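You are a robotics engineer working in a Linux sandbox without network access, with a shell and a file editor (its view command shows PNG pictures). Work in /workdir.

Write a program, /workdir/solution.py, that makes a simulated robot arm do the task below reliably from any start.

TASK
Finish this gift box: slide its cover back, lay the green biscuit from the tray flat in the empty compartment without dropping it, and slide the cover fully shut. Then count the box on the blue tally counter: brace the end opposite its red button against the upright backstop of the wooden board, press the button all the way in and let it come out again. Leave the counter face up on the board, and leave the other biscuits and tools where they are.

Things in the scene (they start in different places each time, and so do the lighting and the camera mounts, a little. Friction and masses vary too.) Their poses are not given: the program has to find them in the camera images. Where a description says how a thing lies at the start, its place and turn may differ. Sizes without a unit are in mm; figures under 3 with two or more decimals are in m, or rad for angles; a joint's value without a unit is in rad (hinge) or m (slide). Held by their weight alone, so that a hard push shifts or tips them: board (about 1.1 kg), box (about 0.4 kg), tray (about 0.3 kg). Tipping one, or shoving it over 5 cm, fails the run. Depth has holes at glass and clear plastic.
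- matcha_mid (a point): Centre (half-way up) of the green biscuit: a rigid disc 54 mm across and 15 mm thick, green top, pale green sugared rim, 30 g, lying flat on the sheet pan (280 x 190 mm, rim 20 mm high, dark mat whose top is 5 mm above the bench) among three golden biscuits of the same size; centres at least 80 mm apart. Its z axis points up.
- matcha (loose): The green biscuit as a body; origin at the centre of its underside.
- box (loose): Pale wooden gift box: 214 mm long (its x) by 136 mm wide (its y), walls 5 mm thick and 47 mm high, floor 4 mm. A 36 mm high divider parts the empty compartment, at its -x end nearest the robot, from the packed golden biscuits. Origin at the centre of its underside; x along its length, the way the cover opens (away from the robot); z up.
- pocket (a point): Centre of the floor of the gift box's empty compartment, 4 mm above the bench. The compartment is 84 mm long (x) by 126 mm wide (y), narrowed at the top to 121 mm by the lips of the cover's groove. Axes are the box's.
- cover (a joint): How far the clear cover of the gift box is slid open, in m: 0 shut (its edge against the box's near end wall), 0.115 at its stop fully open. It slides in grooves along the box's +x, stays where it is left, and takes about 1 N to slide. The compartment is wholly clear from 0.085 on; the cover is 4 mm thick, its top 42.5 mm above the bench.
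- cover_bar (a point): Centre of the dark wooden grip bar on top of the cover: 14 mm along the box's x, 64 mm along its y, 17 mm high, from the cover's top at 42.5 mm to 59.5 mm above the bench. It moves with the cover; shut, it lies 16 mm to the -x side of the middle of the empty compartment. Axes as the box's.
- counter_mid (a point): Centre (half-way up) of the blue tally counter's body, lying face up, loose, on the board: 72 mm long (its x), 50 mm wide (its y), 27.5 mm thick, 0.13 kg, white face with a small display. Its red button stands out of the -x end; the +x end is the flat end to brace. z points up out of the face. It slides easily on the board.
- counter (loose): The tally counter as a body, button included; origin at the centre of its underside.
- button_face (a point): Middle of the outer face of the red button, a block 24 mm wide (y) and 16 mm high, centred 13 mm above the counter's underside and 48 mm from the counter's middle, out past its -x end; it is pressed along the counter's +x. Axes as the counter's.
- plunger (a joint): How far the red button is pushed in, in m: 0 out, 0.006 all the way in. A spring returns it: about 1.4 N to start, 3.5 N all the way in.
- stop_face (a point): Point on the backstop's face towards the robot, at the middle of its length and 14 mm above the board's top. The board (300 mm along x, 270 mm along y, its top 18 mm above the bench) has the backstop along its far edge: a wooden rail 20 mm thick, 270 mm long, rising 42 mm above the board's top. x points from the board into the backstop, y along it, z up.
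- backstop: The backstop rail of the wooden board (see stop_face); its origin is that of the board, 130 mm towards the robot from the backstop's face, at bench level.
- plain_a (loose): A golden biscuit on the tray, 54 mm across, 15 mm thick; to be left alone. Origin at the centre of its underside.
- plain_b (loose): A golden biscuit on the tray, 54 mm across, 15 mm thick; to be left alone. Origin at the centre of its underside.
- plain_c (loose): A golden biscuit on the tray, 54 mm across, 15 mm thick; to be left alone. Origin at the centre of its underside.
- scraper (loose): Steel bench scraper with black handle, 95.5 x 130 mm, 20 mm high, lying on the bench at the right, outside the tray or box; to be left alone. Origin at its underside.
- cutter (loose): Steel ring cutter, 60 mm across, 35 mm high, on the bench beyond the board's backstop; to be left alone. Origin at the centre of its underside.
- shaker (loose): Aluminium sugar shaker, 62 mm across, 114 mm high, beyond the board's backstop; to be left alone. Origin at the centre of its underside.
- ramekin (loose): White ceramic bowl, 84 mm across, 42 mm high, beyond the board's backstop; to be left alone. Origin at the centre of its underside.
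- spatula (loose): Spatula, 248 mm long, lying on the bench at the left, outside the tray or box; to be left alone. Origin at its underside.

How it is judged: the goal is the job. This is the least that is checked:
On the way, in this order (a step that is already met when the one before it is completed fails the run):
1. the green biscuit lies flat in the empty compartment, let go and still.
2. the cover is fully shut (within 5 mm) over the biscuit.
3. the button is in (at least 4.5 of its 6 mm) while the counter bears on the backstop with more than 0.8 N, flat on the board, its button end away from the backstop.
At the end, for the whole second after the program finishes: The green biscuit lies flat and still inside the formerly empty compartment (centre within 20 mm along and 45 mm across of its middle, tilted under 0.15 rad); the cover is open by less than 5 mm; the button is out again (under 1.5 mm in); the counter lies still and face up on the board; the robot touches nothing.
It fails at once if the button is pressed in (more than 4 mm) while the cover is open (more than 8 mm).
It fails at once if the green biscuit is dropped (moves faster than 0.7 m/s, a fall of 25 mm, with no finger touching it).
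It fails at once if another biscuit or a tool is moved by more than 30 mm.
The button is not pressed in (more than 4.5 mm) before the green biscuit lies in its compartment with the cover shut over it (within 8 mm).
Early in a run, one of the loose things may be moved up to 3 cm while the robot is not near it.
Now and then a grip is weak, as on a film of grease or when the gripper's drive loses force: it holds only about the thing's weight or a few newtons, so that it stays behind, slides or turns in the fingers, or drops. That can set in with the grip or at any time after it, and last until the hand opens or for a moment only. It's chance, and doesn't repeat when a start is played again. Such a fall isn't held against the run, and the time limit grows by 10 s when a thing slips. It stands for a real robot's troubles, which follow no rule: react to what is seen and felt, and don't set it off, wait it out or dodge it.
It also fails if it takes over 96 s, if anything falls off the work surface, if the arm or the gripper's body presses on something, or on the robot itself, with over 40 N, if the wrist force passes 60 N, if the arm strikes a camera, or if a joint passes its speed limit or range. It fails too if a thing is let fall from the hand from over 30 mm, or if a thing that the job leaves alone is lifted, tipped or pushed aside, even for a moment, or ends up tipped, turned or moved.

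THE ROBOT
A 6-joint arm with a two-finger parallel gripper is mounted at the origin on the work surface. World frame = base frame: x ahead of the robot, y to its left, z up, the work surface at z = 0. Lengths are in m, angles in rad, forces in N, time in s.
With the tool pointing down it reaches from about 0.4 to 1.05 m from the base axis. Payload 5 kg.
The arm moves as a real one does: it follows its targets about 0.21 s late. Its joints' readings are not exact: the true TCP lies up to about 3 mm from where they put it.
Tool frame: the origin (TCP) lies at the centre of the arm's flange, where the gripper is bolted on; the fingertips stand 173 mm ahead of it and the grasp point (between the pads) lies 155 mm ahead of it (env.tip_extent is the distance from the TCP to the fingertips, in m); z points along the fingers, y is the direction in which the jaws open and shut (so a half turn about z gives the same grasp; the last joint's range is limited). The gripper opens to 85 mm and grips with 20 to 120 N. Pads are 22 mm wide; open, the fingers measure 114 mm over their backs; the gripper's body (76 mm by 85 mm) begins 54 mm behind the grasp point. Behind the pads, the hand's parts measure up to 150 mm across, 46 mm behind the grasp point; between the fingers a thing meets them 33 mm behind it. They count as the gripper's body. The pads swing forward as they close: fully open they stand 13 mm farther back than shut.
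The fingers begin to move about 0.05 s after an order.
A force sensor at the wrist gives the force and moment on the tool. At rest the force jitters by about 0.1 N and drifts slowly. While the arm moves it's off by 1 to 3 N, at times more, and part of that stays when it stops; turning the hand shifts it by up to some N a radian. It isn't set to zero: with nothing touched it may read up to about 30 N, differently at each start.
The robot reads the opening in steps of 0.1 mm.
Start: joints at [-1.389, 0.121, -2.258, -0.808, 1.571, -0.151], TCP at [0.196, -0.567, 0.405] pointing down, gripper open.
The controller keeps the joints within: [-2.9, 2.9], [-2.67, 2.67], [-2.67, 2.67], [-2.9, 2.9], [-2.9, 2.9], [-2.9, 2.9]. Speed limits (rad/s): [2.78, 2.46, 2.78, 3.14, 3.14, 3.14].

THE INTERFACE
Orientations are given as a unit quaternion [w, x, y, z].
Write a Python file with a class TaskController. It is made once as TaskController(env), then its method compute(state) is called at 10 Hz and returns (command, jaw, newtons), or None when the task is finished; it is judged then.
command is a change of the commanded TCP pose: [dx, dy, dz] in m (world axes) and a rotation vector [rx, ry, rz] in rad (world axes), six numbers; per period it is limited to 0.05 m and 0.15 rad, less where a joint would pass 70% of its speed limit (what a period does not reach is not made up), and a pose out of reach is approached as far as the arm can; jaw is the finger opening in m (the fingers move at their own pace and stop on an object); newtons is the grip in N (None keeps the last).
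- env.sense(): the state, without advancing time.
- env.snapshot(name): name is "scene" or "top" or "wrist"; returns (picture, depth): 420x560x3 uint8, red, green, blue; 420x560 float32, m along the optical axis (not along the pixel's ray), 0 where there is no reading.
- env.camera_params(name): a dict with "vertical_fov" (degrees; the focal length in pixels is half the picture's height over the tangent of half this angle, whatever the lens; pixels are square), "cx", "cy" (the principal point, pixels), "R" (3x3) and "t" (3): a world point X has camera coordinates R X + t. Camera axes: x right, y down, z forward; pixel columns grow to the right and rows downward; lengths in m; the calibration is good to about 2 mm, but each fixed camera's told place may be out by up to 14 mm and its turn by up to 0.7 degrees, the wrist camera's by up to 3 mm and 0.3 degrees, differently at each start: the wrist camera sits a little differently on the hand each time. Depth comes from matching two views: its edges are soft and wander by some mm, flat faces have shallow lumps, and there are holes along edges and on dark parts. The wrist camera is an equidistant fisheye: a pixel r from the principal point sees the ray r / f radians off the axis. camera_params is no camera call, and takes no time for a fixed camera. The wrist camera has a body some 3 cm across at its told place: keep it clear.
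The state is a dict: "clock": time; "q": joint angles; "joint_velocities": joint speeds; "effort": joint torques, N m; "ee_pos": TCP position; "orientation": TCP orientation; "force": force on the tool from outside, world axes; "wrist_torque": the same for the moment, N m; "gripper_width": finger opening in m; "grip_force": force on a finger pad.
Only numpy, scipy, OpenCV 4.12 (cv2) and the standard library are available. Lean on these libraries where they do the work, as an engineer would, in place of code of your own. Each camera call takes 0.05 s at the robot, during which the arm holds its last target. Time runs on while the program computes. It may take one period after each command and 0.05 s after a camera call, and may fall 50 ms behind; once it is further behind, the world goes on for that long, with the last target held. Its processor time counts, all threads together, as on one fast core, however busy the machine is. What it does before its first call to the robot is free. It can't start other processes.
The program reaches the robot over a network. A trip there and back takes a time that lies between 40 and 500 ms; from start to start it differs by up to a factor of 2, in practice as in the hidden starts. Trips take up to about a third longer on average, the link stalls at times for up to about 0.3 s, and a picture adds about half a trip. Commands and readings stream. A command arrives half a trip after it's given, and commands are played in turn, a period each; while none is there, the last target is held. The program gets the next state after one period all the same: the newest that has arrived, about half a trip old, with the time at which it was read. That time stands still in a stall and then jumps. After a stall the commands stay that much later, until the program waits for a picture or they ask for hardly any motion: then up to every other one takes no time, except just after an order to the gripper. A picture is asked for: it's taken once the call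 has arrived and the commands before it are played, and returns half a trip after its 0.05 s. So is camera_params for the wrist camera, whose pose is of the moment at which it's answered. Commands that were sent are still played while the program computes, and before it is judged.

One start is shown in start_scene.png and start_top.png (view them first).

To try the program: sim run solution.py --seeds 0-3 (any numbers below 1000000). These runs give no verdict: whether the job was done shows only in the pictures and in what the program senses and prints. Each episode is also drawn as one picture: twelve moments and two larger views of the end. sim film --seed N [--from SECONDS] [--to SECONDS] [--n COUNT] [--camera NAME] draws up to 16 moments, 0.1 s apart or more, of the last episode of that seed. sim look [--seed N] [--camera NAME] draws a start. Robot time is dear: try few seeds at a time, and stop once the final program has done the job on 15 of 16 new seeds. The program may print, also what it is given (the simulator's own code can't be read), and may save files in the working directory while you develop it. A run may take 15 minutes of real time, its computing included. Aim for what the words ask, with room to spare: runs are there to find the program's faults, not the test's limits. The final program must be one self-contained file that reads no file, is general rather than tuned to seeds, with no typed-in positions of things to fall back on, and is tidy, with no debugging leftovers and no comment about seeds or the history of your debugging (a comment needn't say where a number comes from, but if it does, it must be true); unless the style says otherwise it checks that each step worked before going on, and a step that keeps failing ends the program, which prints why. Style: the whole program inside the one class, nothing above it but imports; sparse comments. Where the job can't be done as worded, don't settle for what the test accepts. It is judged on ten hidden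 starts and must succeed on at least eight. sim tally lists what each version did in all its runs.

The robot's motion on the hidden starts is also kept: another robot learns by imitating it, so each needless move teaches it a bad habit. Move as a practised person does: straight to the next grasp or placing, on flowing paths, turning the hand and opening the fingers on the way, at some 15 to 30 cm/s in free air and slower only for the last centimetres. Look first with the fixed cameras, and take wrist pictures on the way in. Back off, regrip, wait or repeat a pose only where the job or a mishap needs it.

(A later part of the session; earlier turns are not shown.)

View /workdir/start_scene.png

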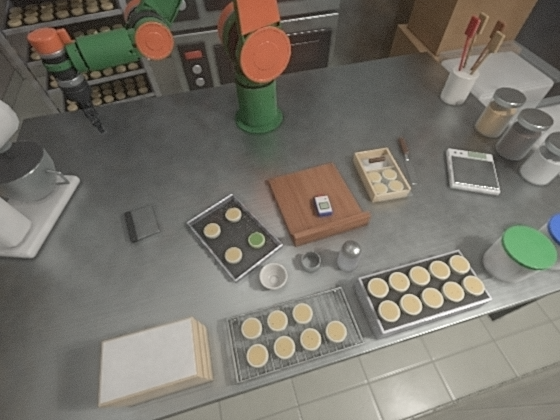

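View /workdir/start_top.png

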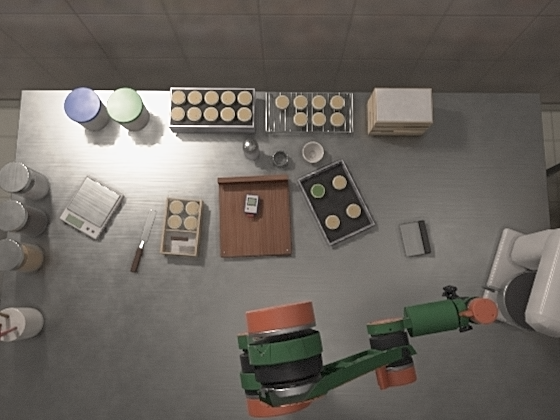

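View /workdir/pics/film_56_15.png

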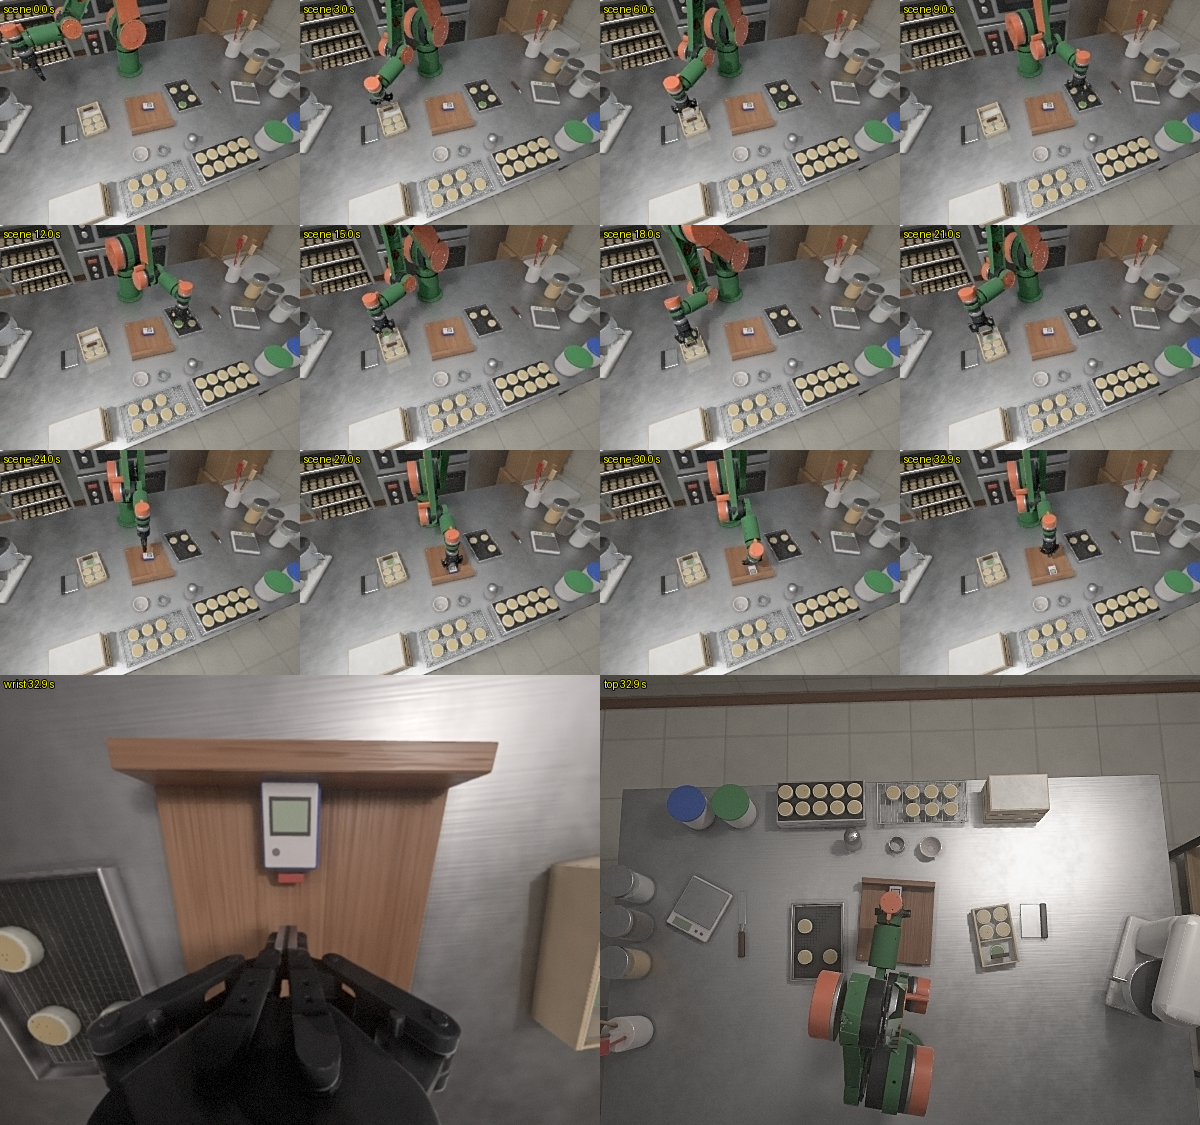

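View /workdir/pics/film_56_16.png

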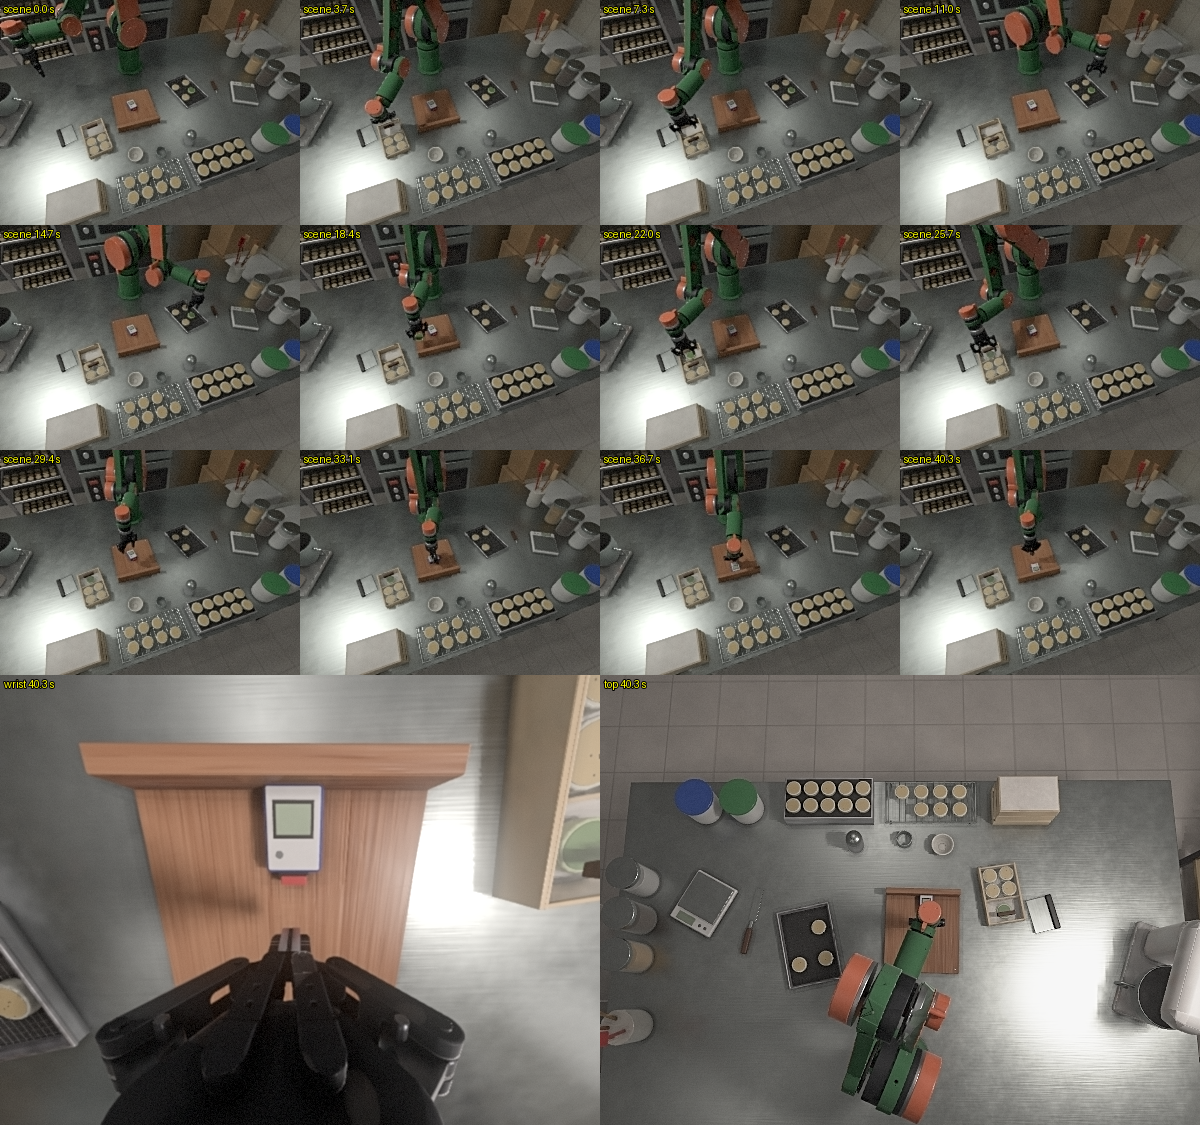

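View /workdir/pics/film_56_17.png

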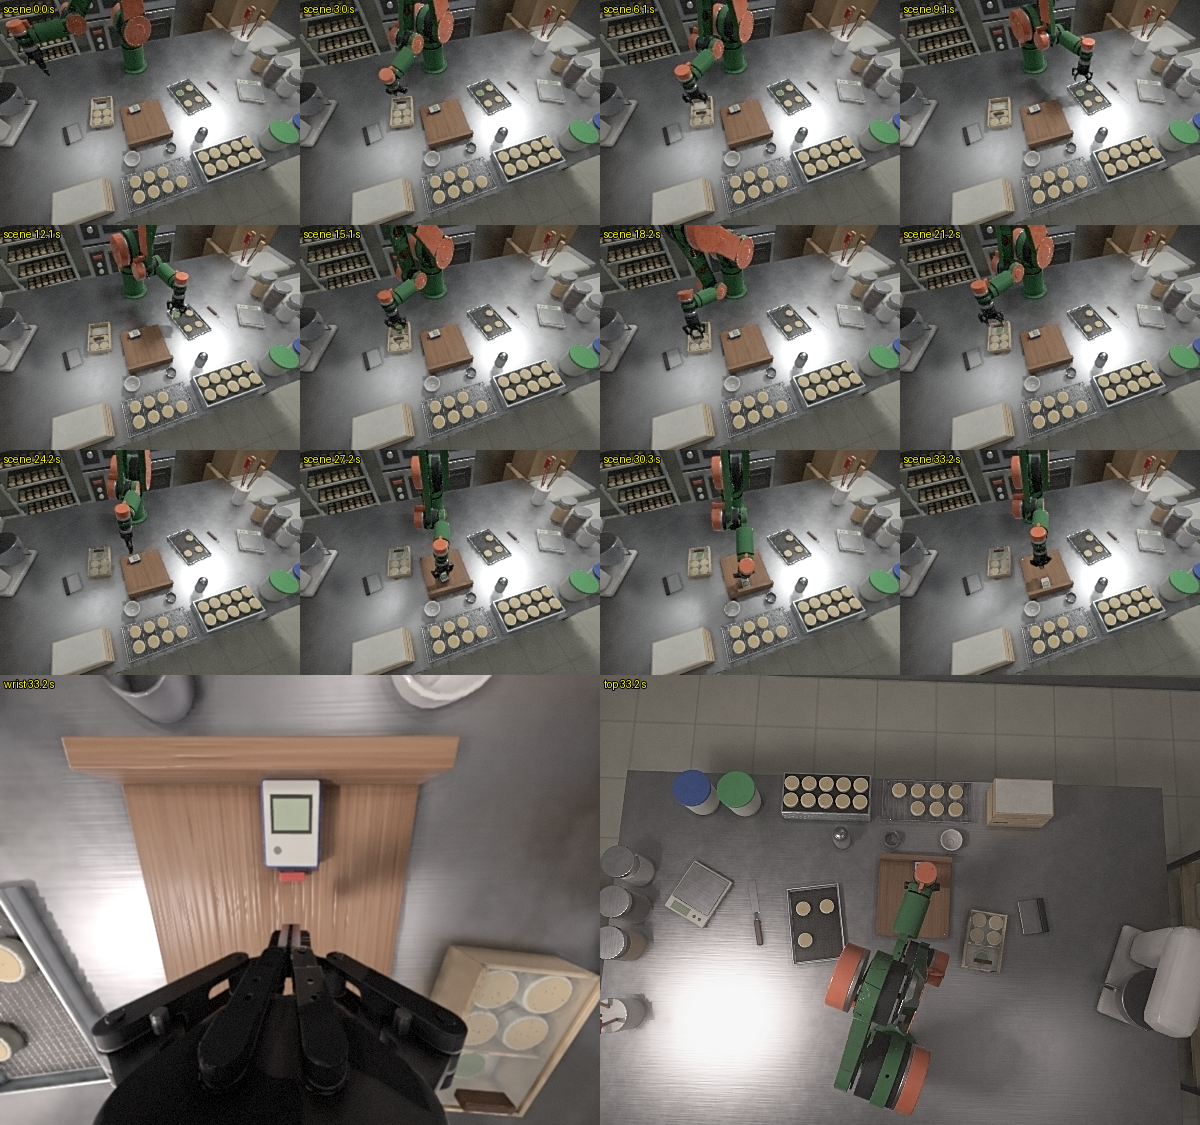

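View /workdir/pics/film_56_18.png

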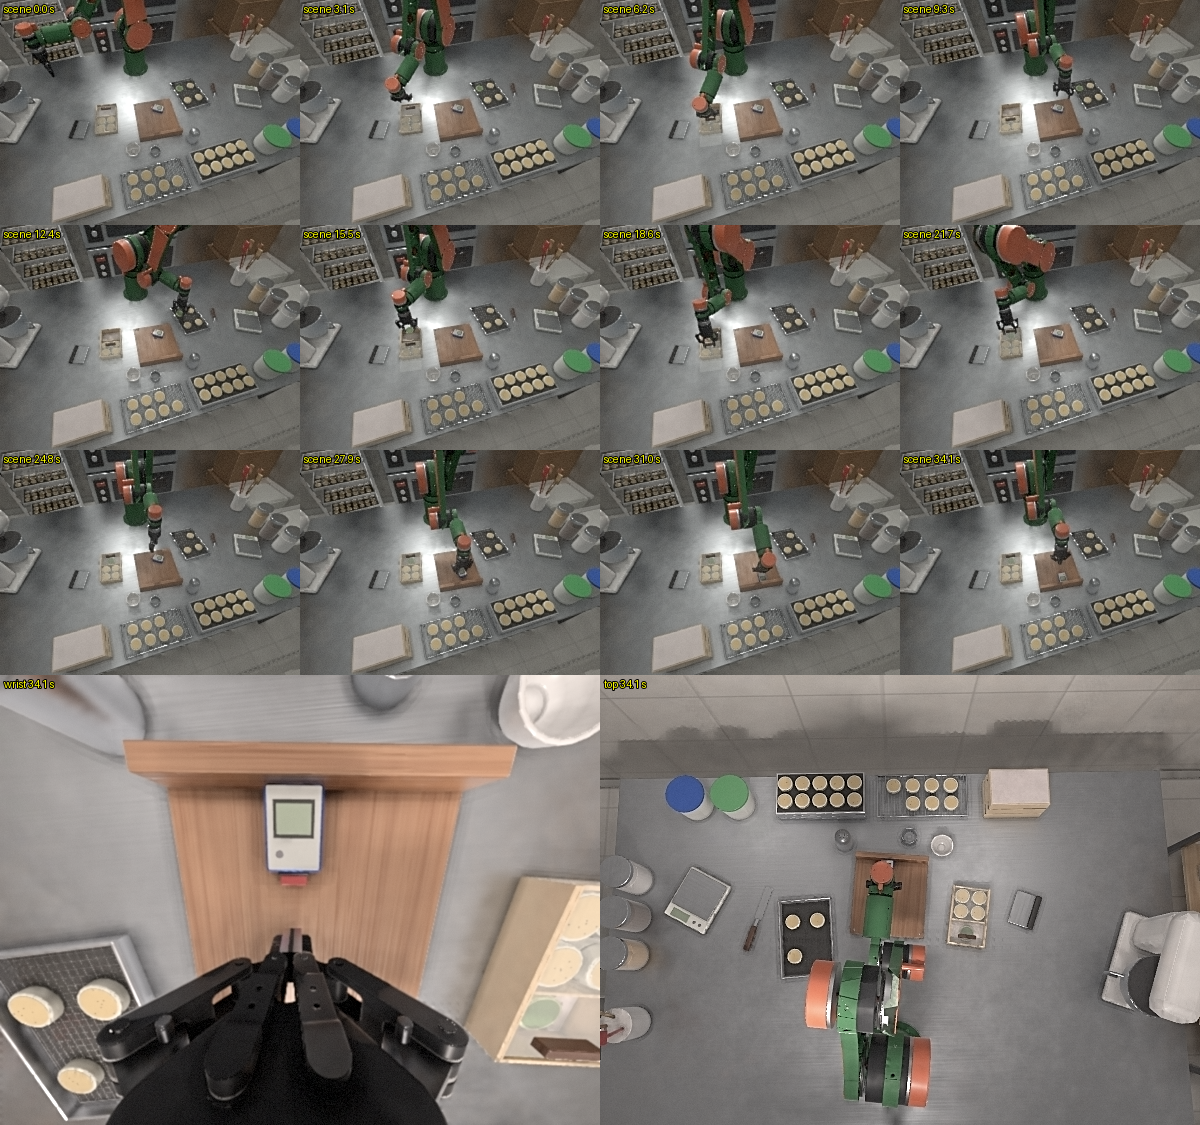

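```bash
cd /workdir && sim run solution.py --seeds 19-24; sim tally | tail -2
```

```text
seed 19: ran (35.28 s, 0.53 s of it while the program computed)
  peaks (forces smoothed over 0.04 s; joint_speed as a share of its limit): {'wrist_N': 14.99, 'joint_speed': 0.42}
  printed:
    Done.
seed 20: ran (35.03 s, 0.47 s of it while the program computed)
  peaks (forces smoothed over 0.04 s; joint_speed as a share of its limit): {'wrist_N': 17.53, 'joint_speed': 0.49}
  printed:
    Done.
seed 21: ran (35.43 s, 0.44 s of it while the program computed)
  peaks (forces smoothed over 0.04 s; joint_speed as a share of its limit): {'wrist_N': 14.0, 'joint_speed': 0.53}
  printed:
    Done.
seed 22: ran (34.53 s, 0.35 s of it while the program computed)
  peaks (forces smoothed over 0.04 s; joint_speed as a share of its limit): {'wrist_N': 20.69, 'joint_speed': 0.4}
  printed:
    Done.
seed 23: ran (36.85 s, 0.17 s of it while the program computed)
  peaks (forces smoothed over 0.04 s; joint_speed as a share of its limit): {'wrist_N': 16.32, 'joint_speed': 0.46}
  printed:
    Done.
seed 24: ran (36.68 s, 0.2 s of it while the program computed)
  peaks (forces smoothed over 0.04 s; joint_speed as a share of its limit): {'wrist_N': 19.09, 'joint_speed': 0.49}
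  printed:
    Done.
seed 19 drawn, picture: /workdir/pics/film_62_19.png
seed 20 drawn, picture: /workdir/pics/film_62_20.png
seed 21 drawn, picture: /workdir/pics/film_62_21.png
seed 22 drawn, picture: /workdir/pics/film_62_22.png
seed 23 drawn, picture: /workdir/pics/film_62_23.png
seed 24 drawn, picture: /workdir/pics/film_62_24.png
6 run
version 11, dev2.py: 2 runs, on seeds 13-14; peak wrist force 19 N, highest fall 48 mm, largest shift of a thing to be left alone 0 mm
version 12, solution.py as it stands: 10 runs, on seeds 15-24; peak wrist force 22 N, highest fall 1 mm, largest shift of a thing to be left alone 0 mm
```

```bash
cd /workdir && python3 -c "
import cv2,numpy as np
im=[cv2.imread(f'pics/film_62_{i}.png')[675:] for i in range(19,25)]
cv2.imwrite('a.png',np.vstack(im[:3]));cv2.imwrite('b.png',np.vstack(im[3:]))"
```

View /workdir/a.png

View /workdir/b.png

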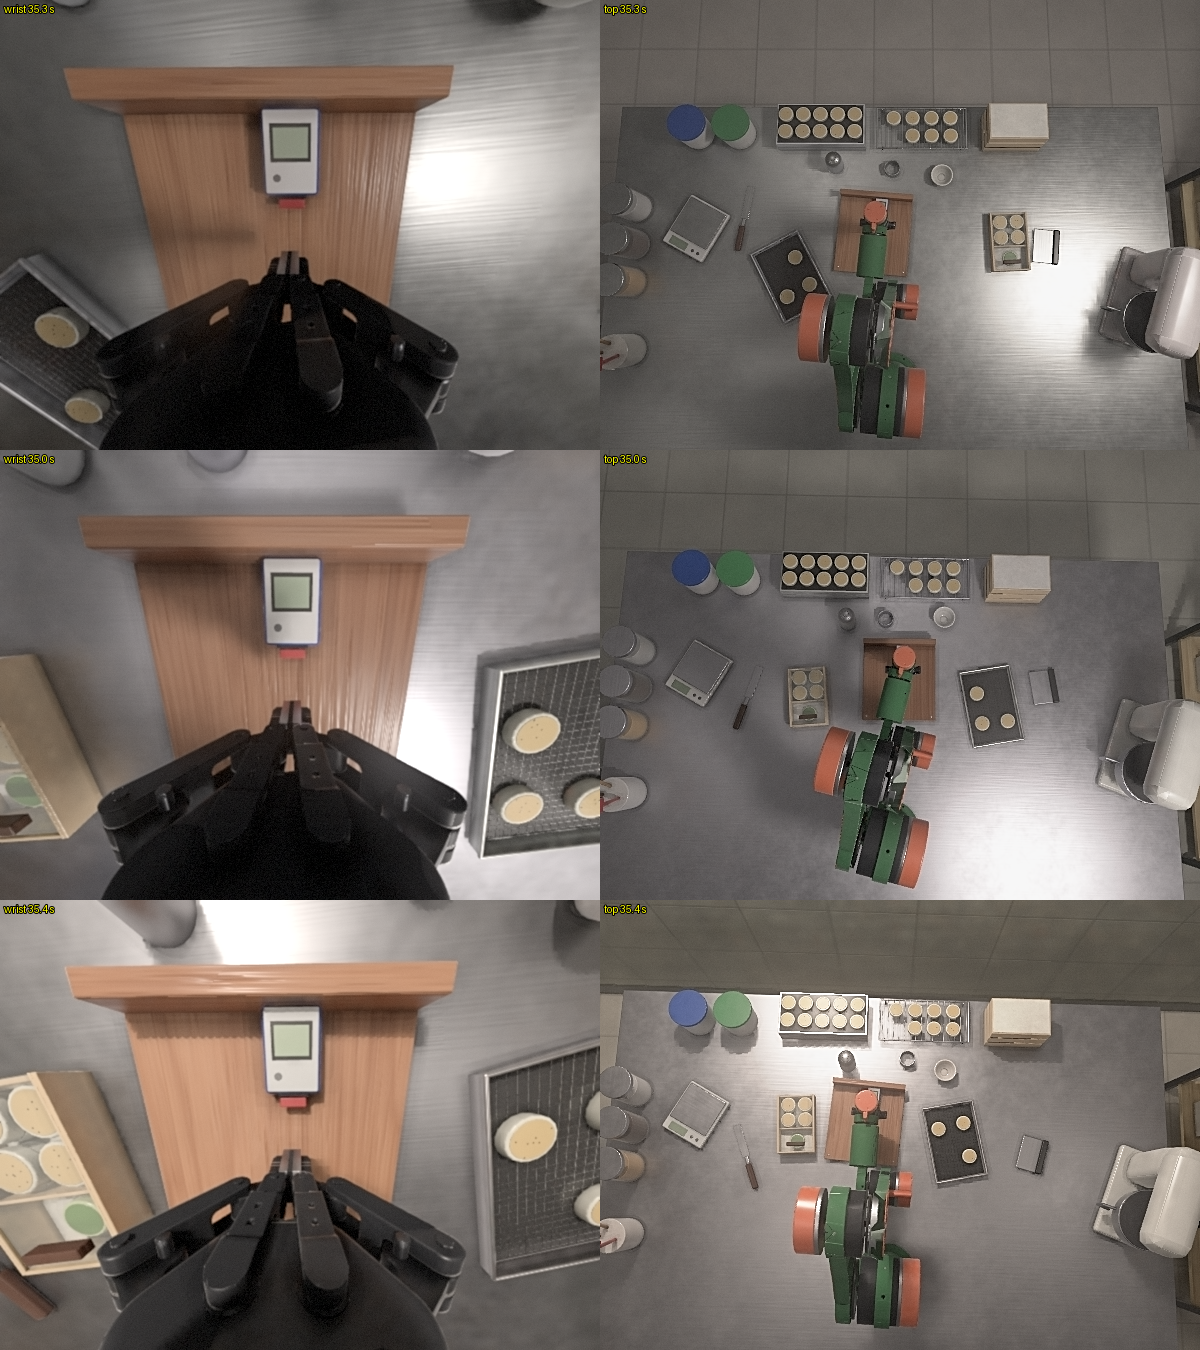

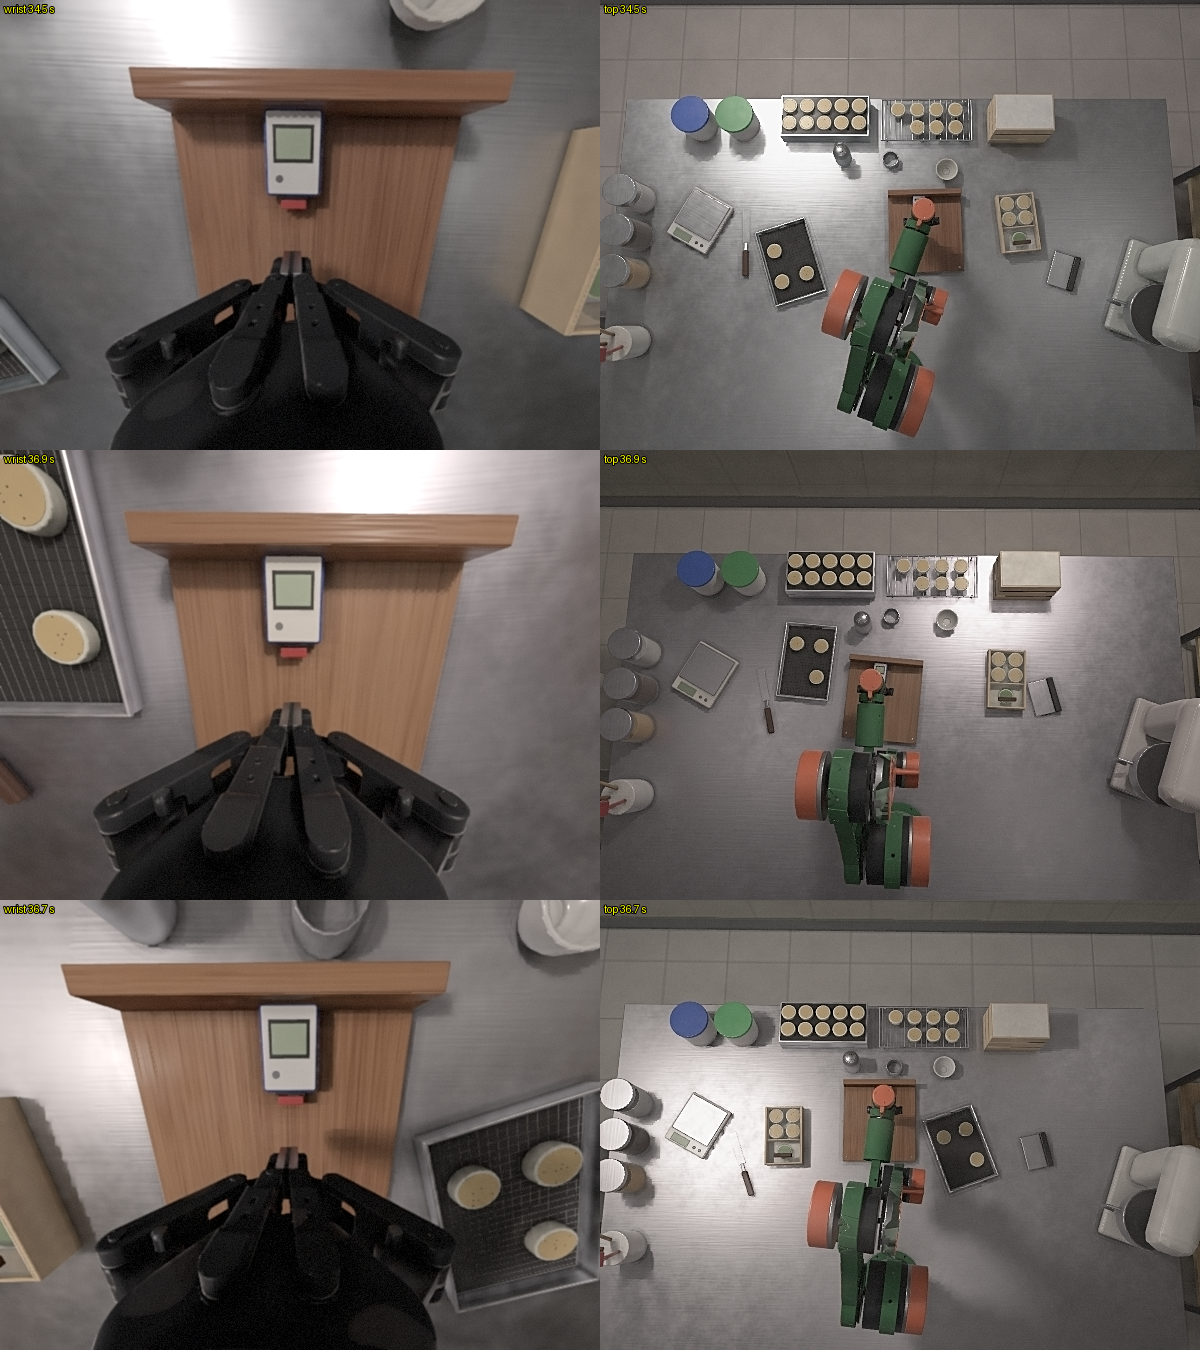

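```bash
cd /workdir && sim run solution.py --seeds 25-31; sim tally | tail -1
```

```text
seed 25: ran (38.08 s, 0.33 s of it while the program computed)
  peaks (forces smoothed over 0.04 s; joint_speed as a share of its limit): {'wrist_N': 20.96, 'joint_speed': 0.46}
  printed:
    Done.
seed 26: ran (32.33 s, 0.21 s of it while the program computed)
  peaks (forces smoothed over 0.04 s; joint_speed as a share of its limit): {'wrist_N': 31.48, 'joint_speed': 0.42}
  printed:
    Done.
seed 27: ran (35.3 s, 0.26 s of it while the program computed)
  peaks (forces smoothed over 0.04 s; joint_speed as a share of its limit): {'wrist_N': 20.07, 'joint_speed': 0.44}
  printed:
    Done.
seed 28: ran (35.28 s, 0.41 s of it while the program computed)
  peaks (forces smoothed over 0.04 s; joint_speed as a share of its limit): {'wrist_N': 19.47, 'joint_speed': 0.47}
  printed:
    Done.
seed 29: ran (31.37 s, 0.2 s of it while the program computed)
  peaks (forces smoothed over 0.04 s; joint_speed as a share of its limit): {'wrist_N': 28.85, 'joint_speed': 0.46}
  printed:
    Done.
seed 30: ran (36.82 s, 0.32 s of it while the program computed)
  peaks (forces smoothed over 0.04 s; joint_speed as a share of its limit): {'wrist_N': 20.67, 'joint_speed': 0.51}
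  printed:
    Done.
seed 31: ran (32.53 s, 0.27 s of it while the program computed)
  peaks (forces smoothed over 0.04 s; joint_speed as a share of its limit): {'wrist_N': 18.78, 'joint_speed': 0.47}
  printed:
    Done.
seed 25 drawn, picture: /workdir/pics/film_69_25.png
seed 26 drawn, picture: /workdir/pics/film_69_26.png
seed 27 drawn, picture: /workdir/pics/film_69_27.png
seed 28 drawn, picture: /workdir/pics/film_69_28.png
seed 29 drawn, picture: /workdir/pics/film_69_29.png
seed 30 drawn, picture: /workdir/pics/film_69_30.png
seed 31 drawn, picture: /workdir/pics/film_69_31.png
7 run
version 12, solution.py as it stands: 17 runs, on seeds 15-31; peak wrist force 32 N, highest fall 1 mm, largest shift of a thing to be left alone 0 mm
```

```bash
cd /workdir && python3 -c "
import cv2,numpy as np
im=[cv2.imread(f'pics/film_69_{i}.png')[675:] for i in range(25,32)]
cv2.imwrite('a.png',np.vstack(im[:4]));cv2.imwrite('b.png',np.vstack(im[4:]))"
```

View /workdir/a.png

View /workdir/b.png

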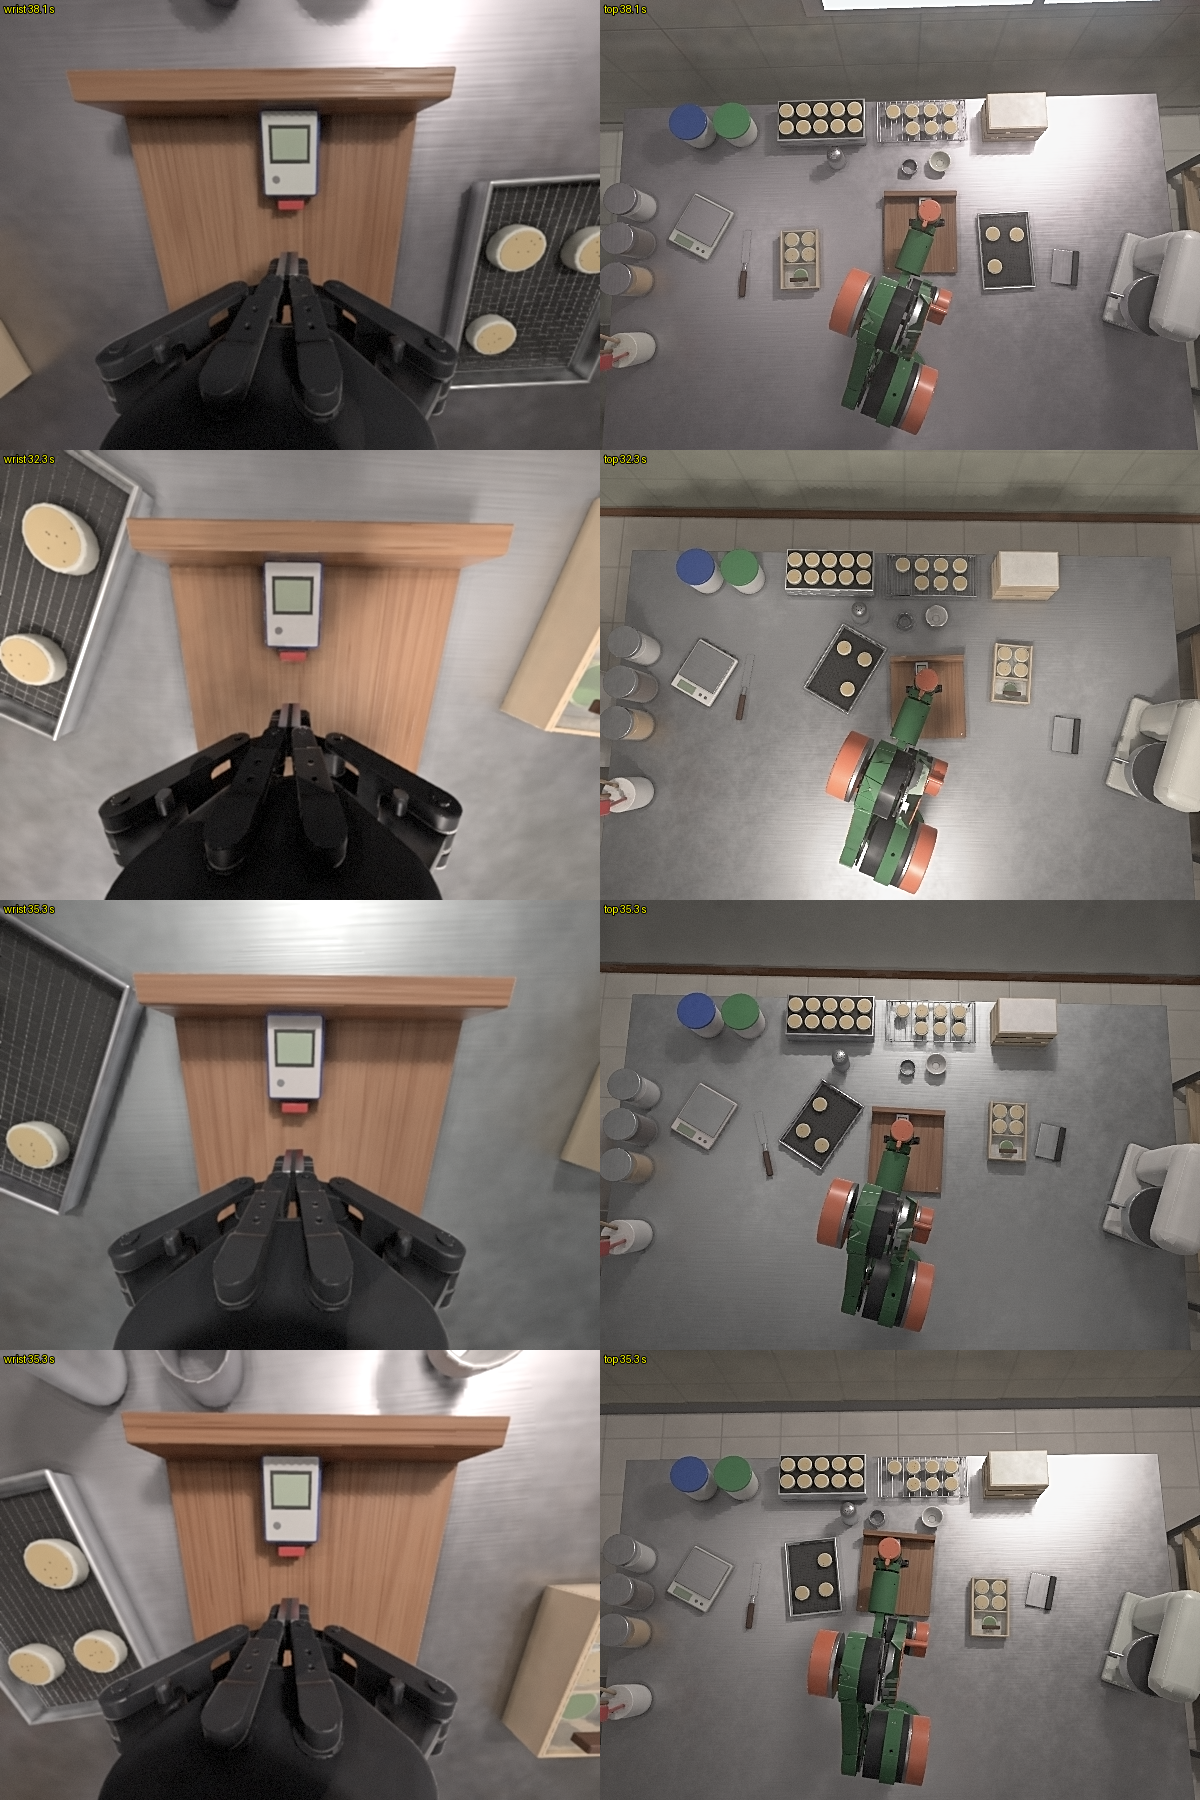

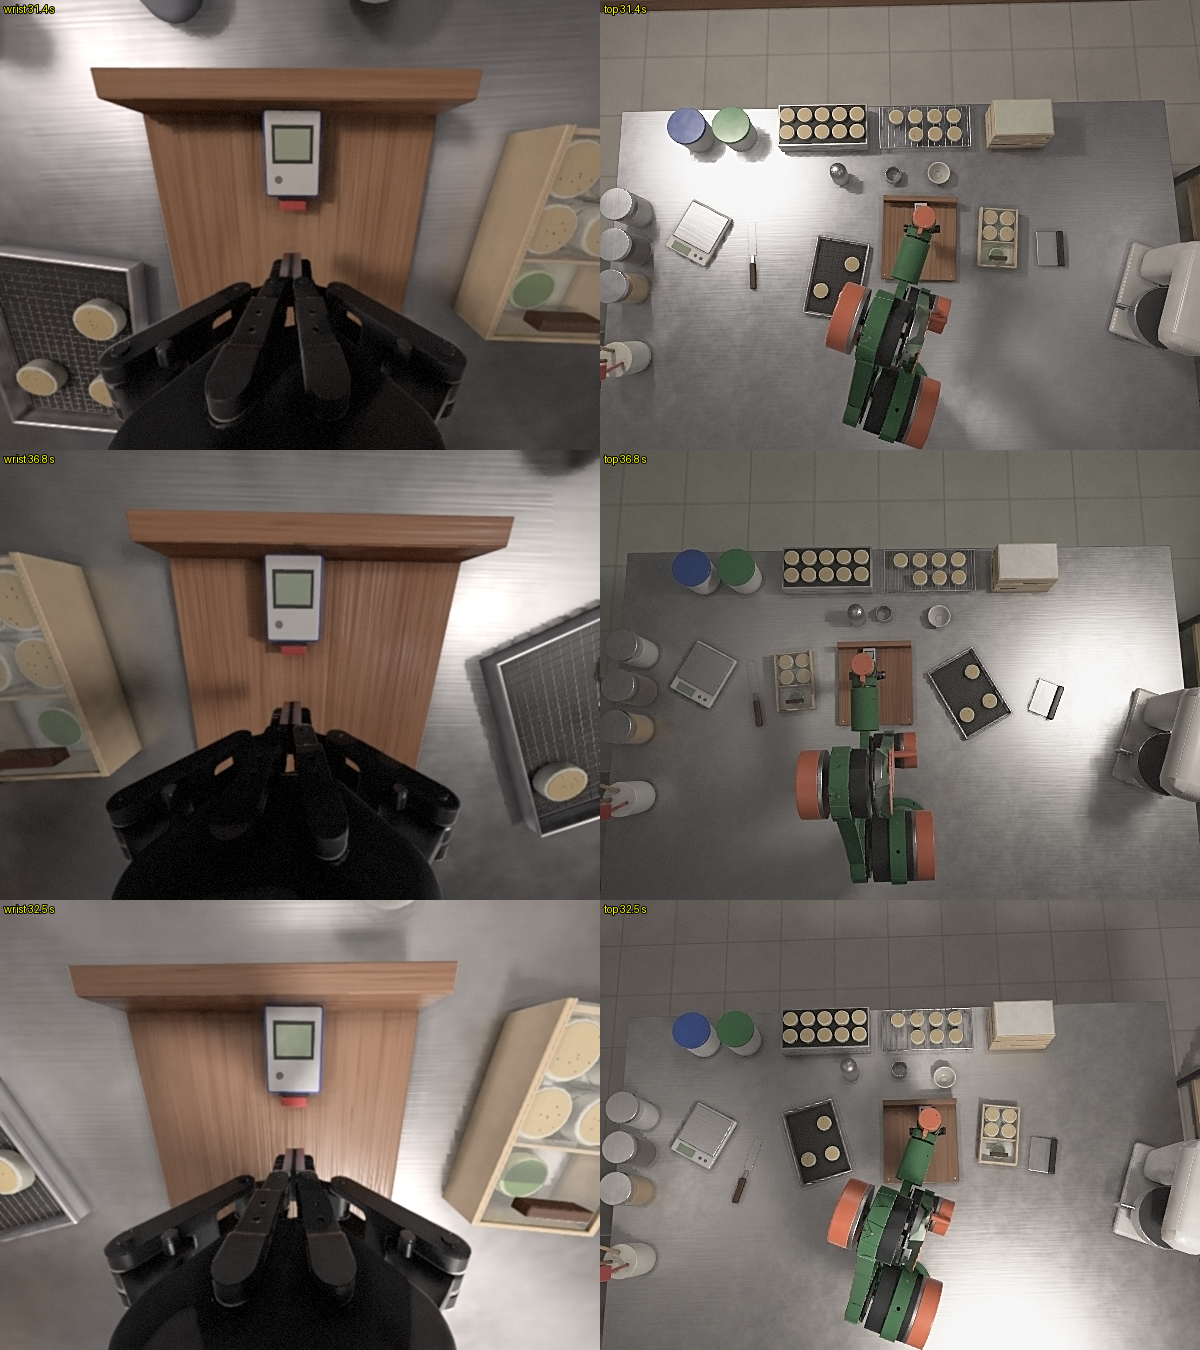

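```bash
cd /workdir && sim run solution.py --seeds 32-39; sim tally | tail -1; python3 -c "
import cv2,numpy as np,glob
im=[cv2.imread(sorted(glob.glob(f'pics/film_*_{i}.png'))[-1])[675:] for i in range(32,40)]
cv2.imwrite('a.png',np.vstack(im[:4]));cv2.imwrite('b.png',np.vstack(im[4:]))"
```

```text
seed 32: ran (36.24 s, 0.29 s of it while the program computed)
  peaks (forces smoothed over 0.04 s; joint_speed as a share of its limit): {'wrist_N': 13.85, 'joint_speed': 0.46}
  printed:
    Done.
seed 33: ran (34.78 s, 0.19 s of it while the program computed)
  peaks (forces smoothed over 0.04 s; joint_speed as a share of its limit): {'wrist_N': 15.59, 'joint_speed': 0.42}
  printed:
    Done.
seed 34: ran (38.37 s, 0.28 s of it while the program computed)
  peaks (forces smoothed over 0.04 s; joint_speed as a share of its limit): {'wrist_N': 12.82, 'joint_speed': 0.49}
  printed:
    Done.
seed 35: ran (36.69 s, 0.23 s of it while the program computed)
  peaks (forces smoothed over 0.04 s; joint_speed as a share of its limit): {'wrist_N': 15.12, 'joint_speed': 0.42}
  printed:
    Done.
seed 36: ran (32.58 s, 0.29 s of it while the program computed)
  peaks (forces smoothed over 0.04 s; joint_speed as a share of its limit): {'wrist_N': 13.36, 'joint_speed': 0.41}
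  printed:
    Done.
seed 37: ran (34.91 s, 0.42 s of it while the program computed)
  peaks (forces smoothed over 0.04 s; joint_speed as a share of its limit): {'wrist_N': 10.48, 'joint_speed': 0.53}
  printed:
    Done.
seed 38: ran (33.95 s, 0.26 s of it while the program computed)
  peaks (forces smoothed over 0.04 s; joint_speed as a share of its limit): {'wrist_N': 31.94, 'joint_speed': 0.43}
  printed:
    Done.
seed 39: ran (35.87 s, 0.51 s of it while the program computed)
  peaks (forces smoothed over 0.04 s; joint_speed as a share of its limit): {'wrist_N': 27.96, 'joint_speed': 0.5}
  printed:
    Done.
seed 32 drawn, picture: /workdir/pics/film_77_32.png
seed 33 drawn, picture: /workdir/pics/film_77_33.png
seed 34 drawn, picture: /workdir/pics/film_77_34.png
seed 35 drawn, picture: /workdir/pics/film_77_35.png
seed 36 drawn, picture: /workdir/pics/film_77_36.png
seed 37 drawn, picture: /workdir/pics/film_77_37.png
seed 38 drawn, picture: /workdir/pics/film_77_38.png
seed 39 drawn, picture: /workdir/pics/film_77_39.png
8 run
version 12, solution.py as it stands: 25 runs, on seeds 15-39; peak wrist force 32 N, highest fall 1 mm, largest shift of a thing to be left alone 0 mm
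```

View /workdir/a.png

View /workdir/b.png

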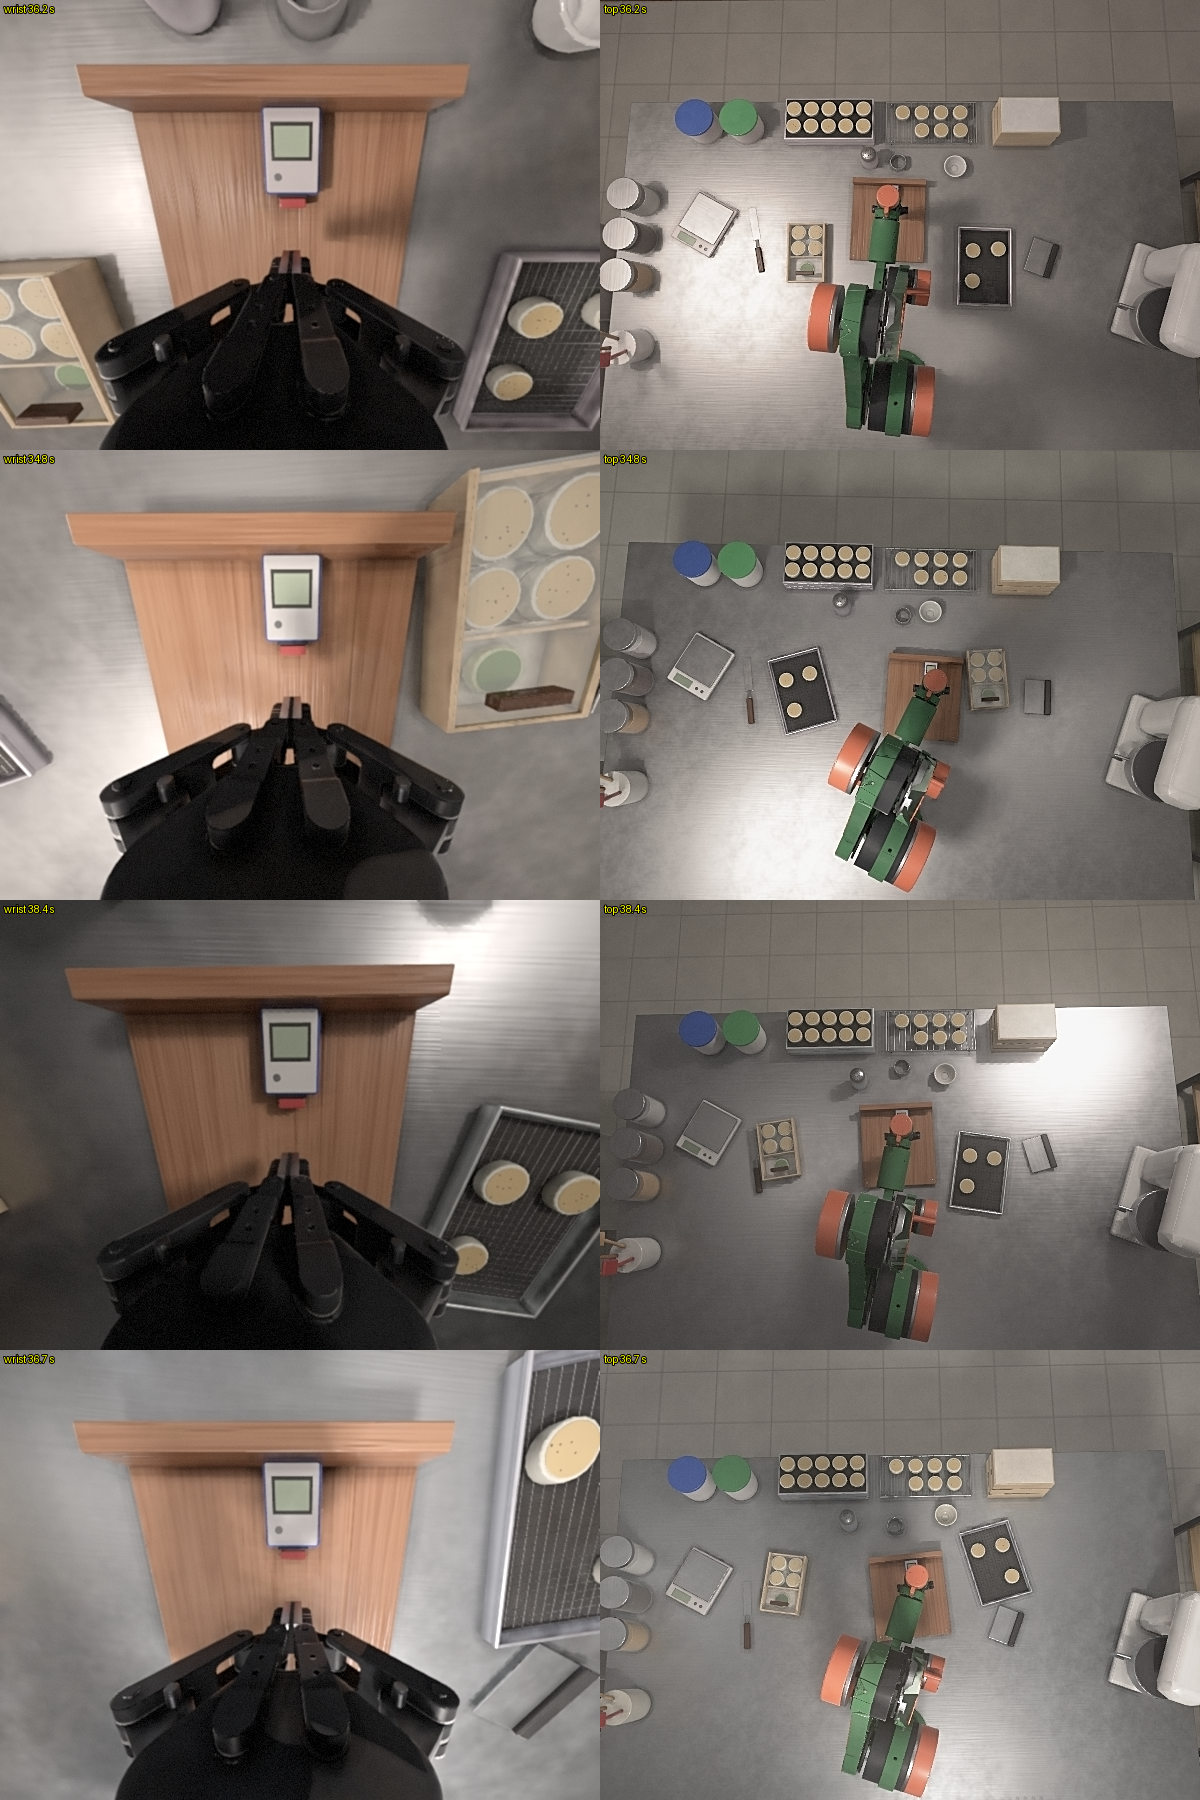

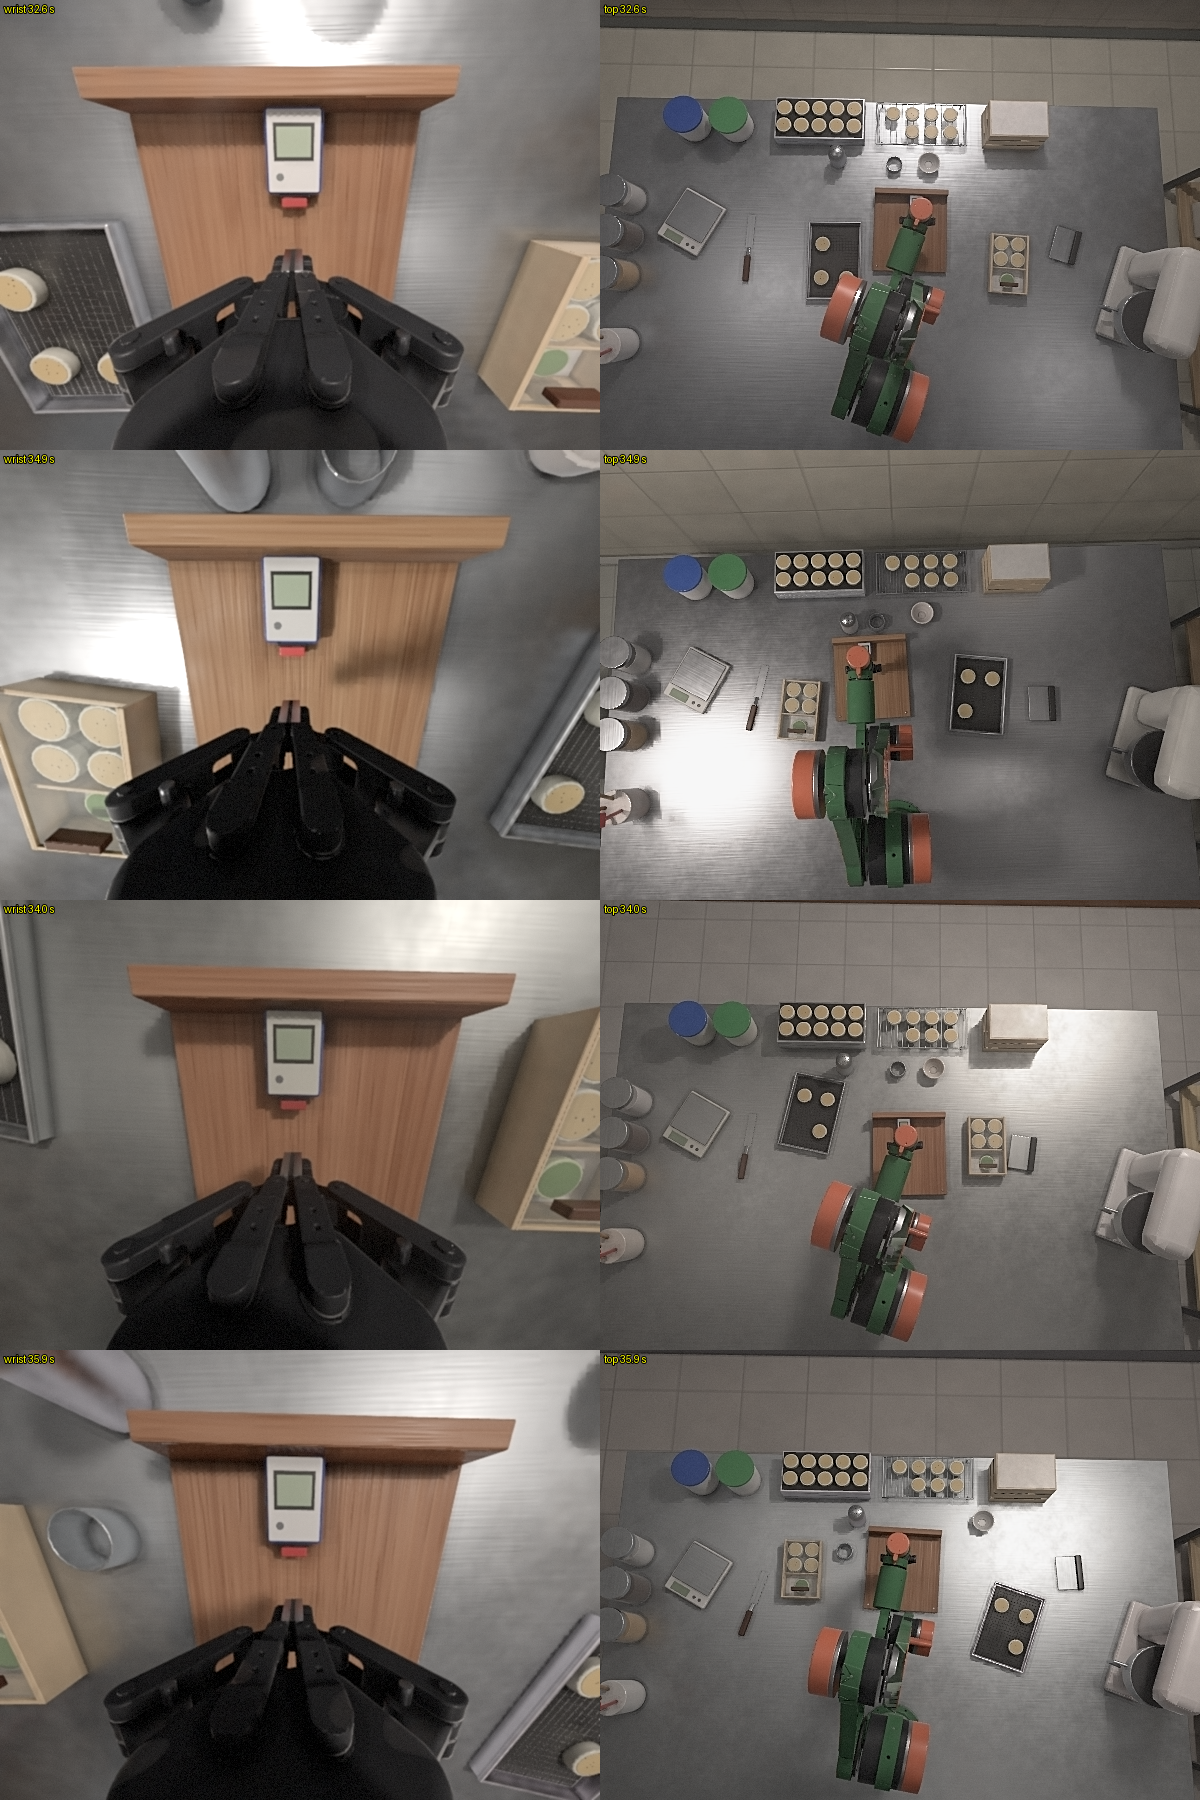

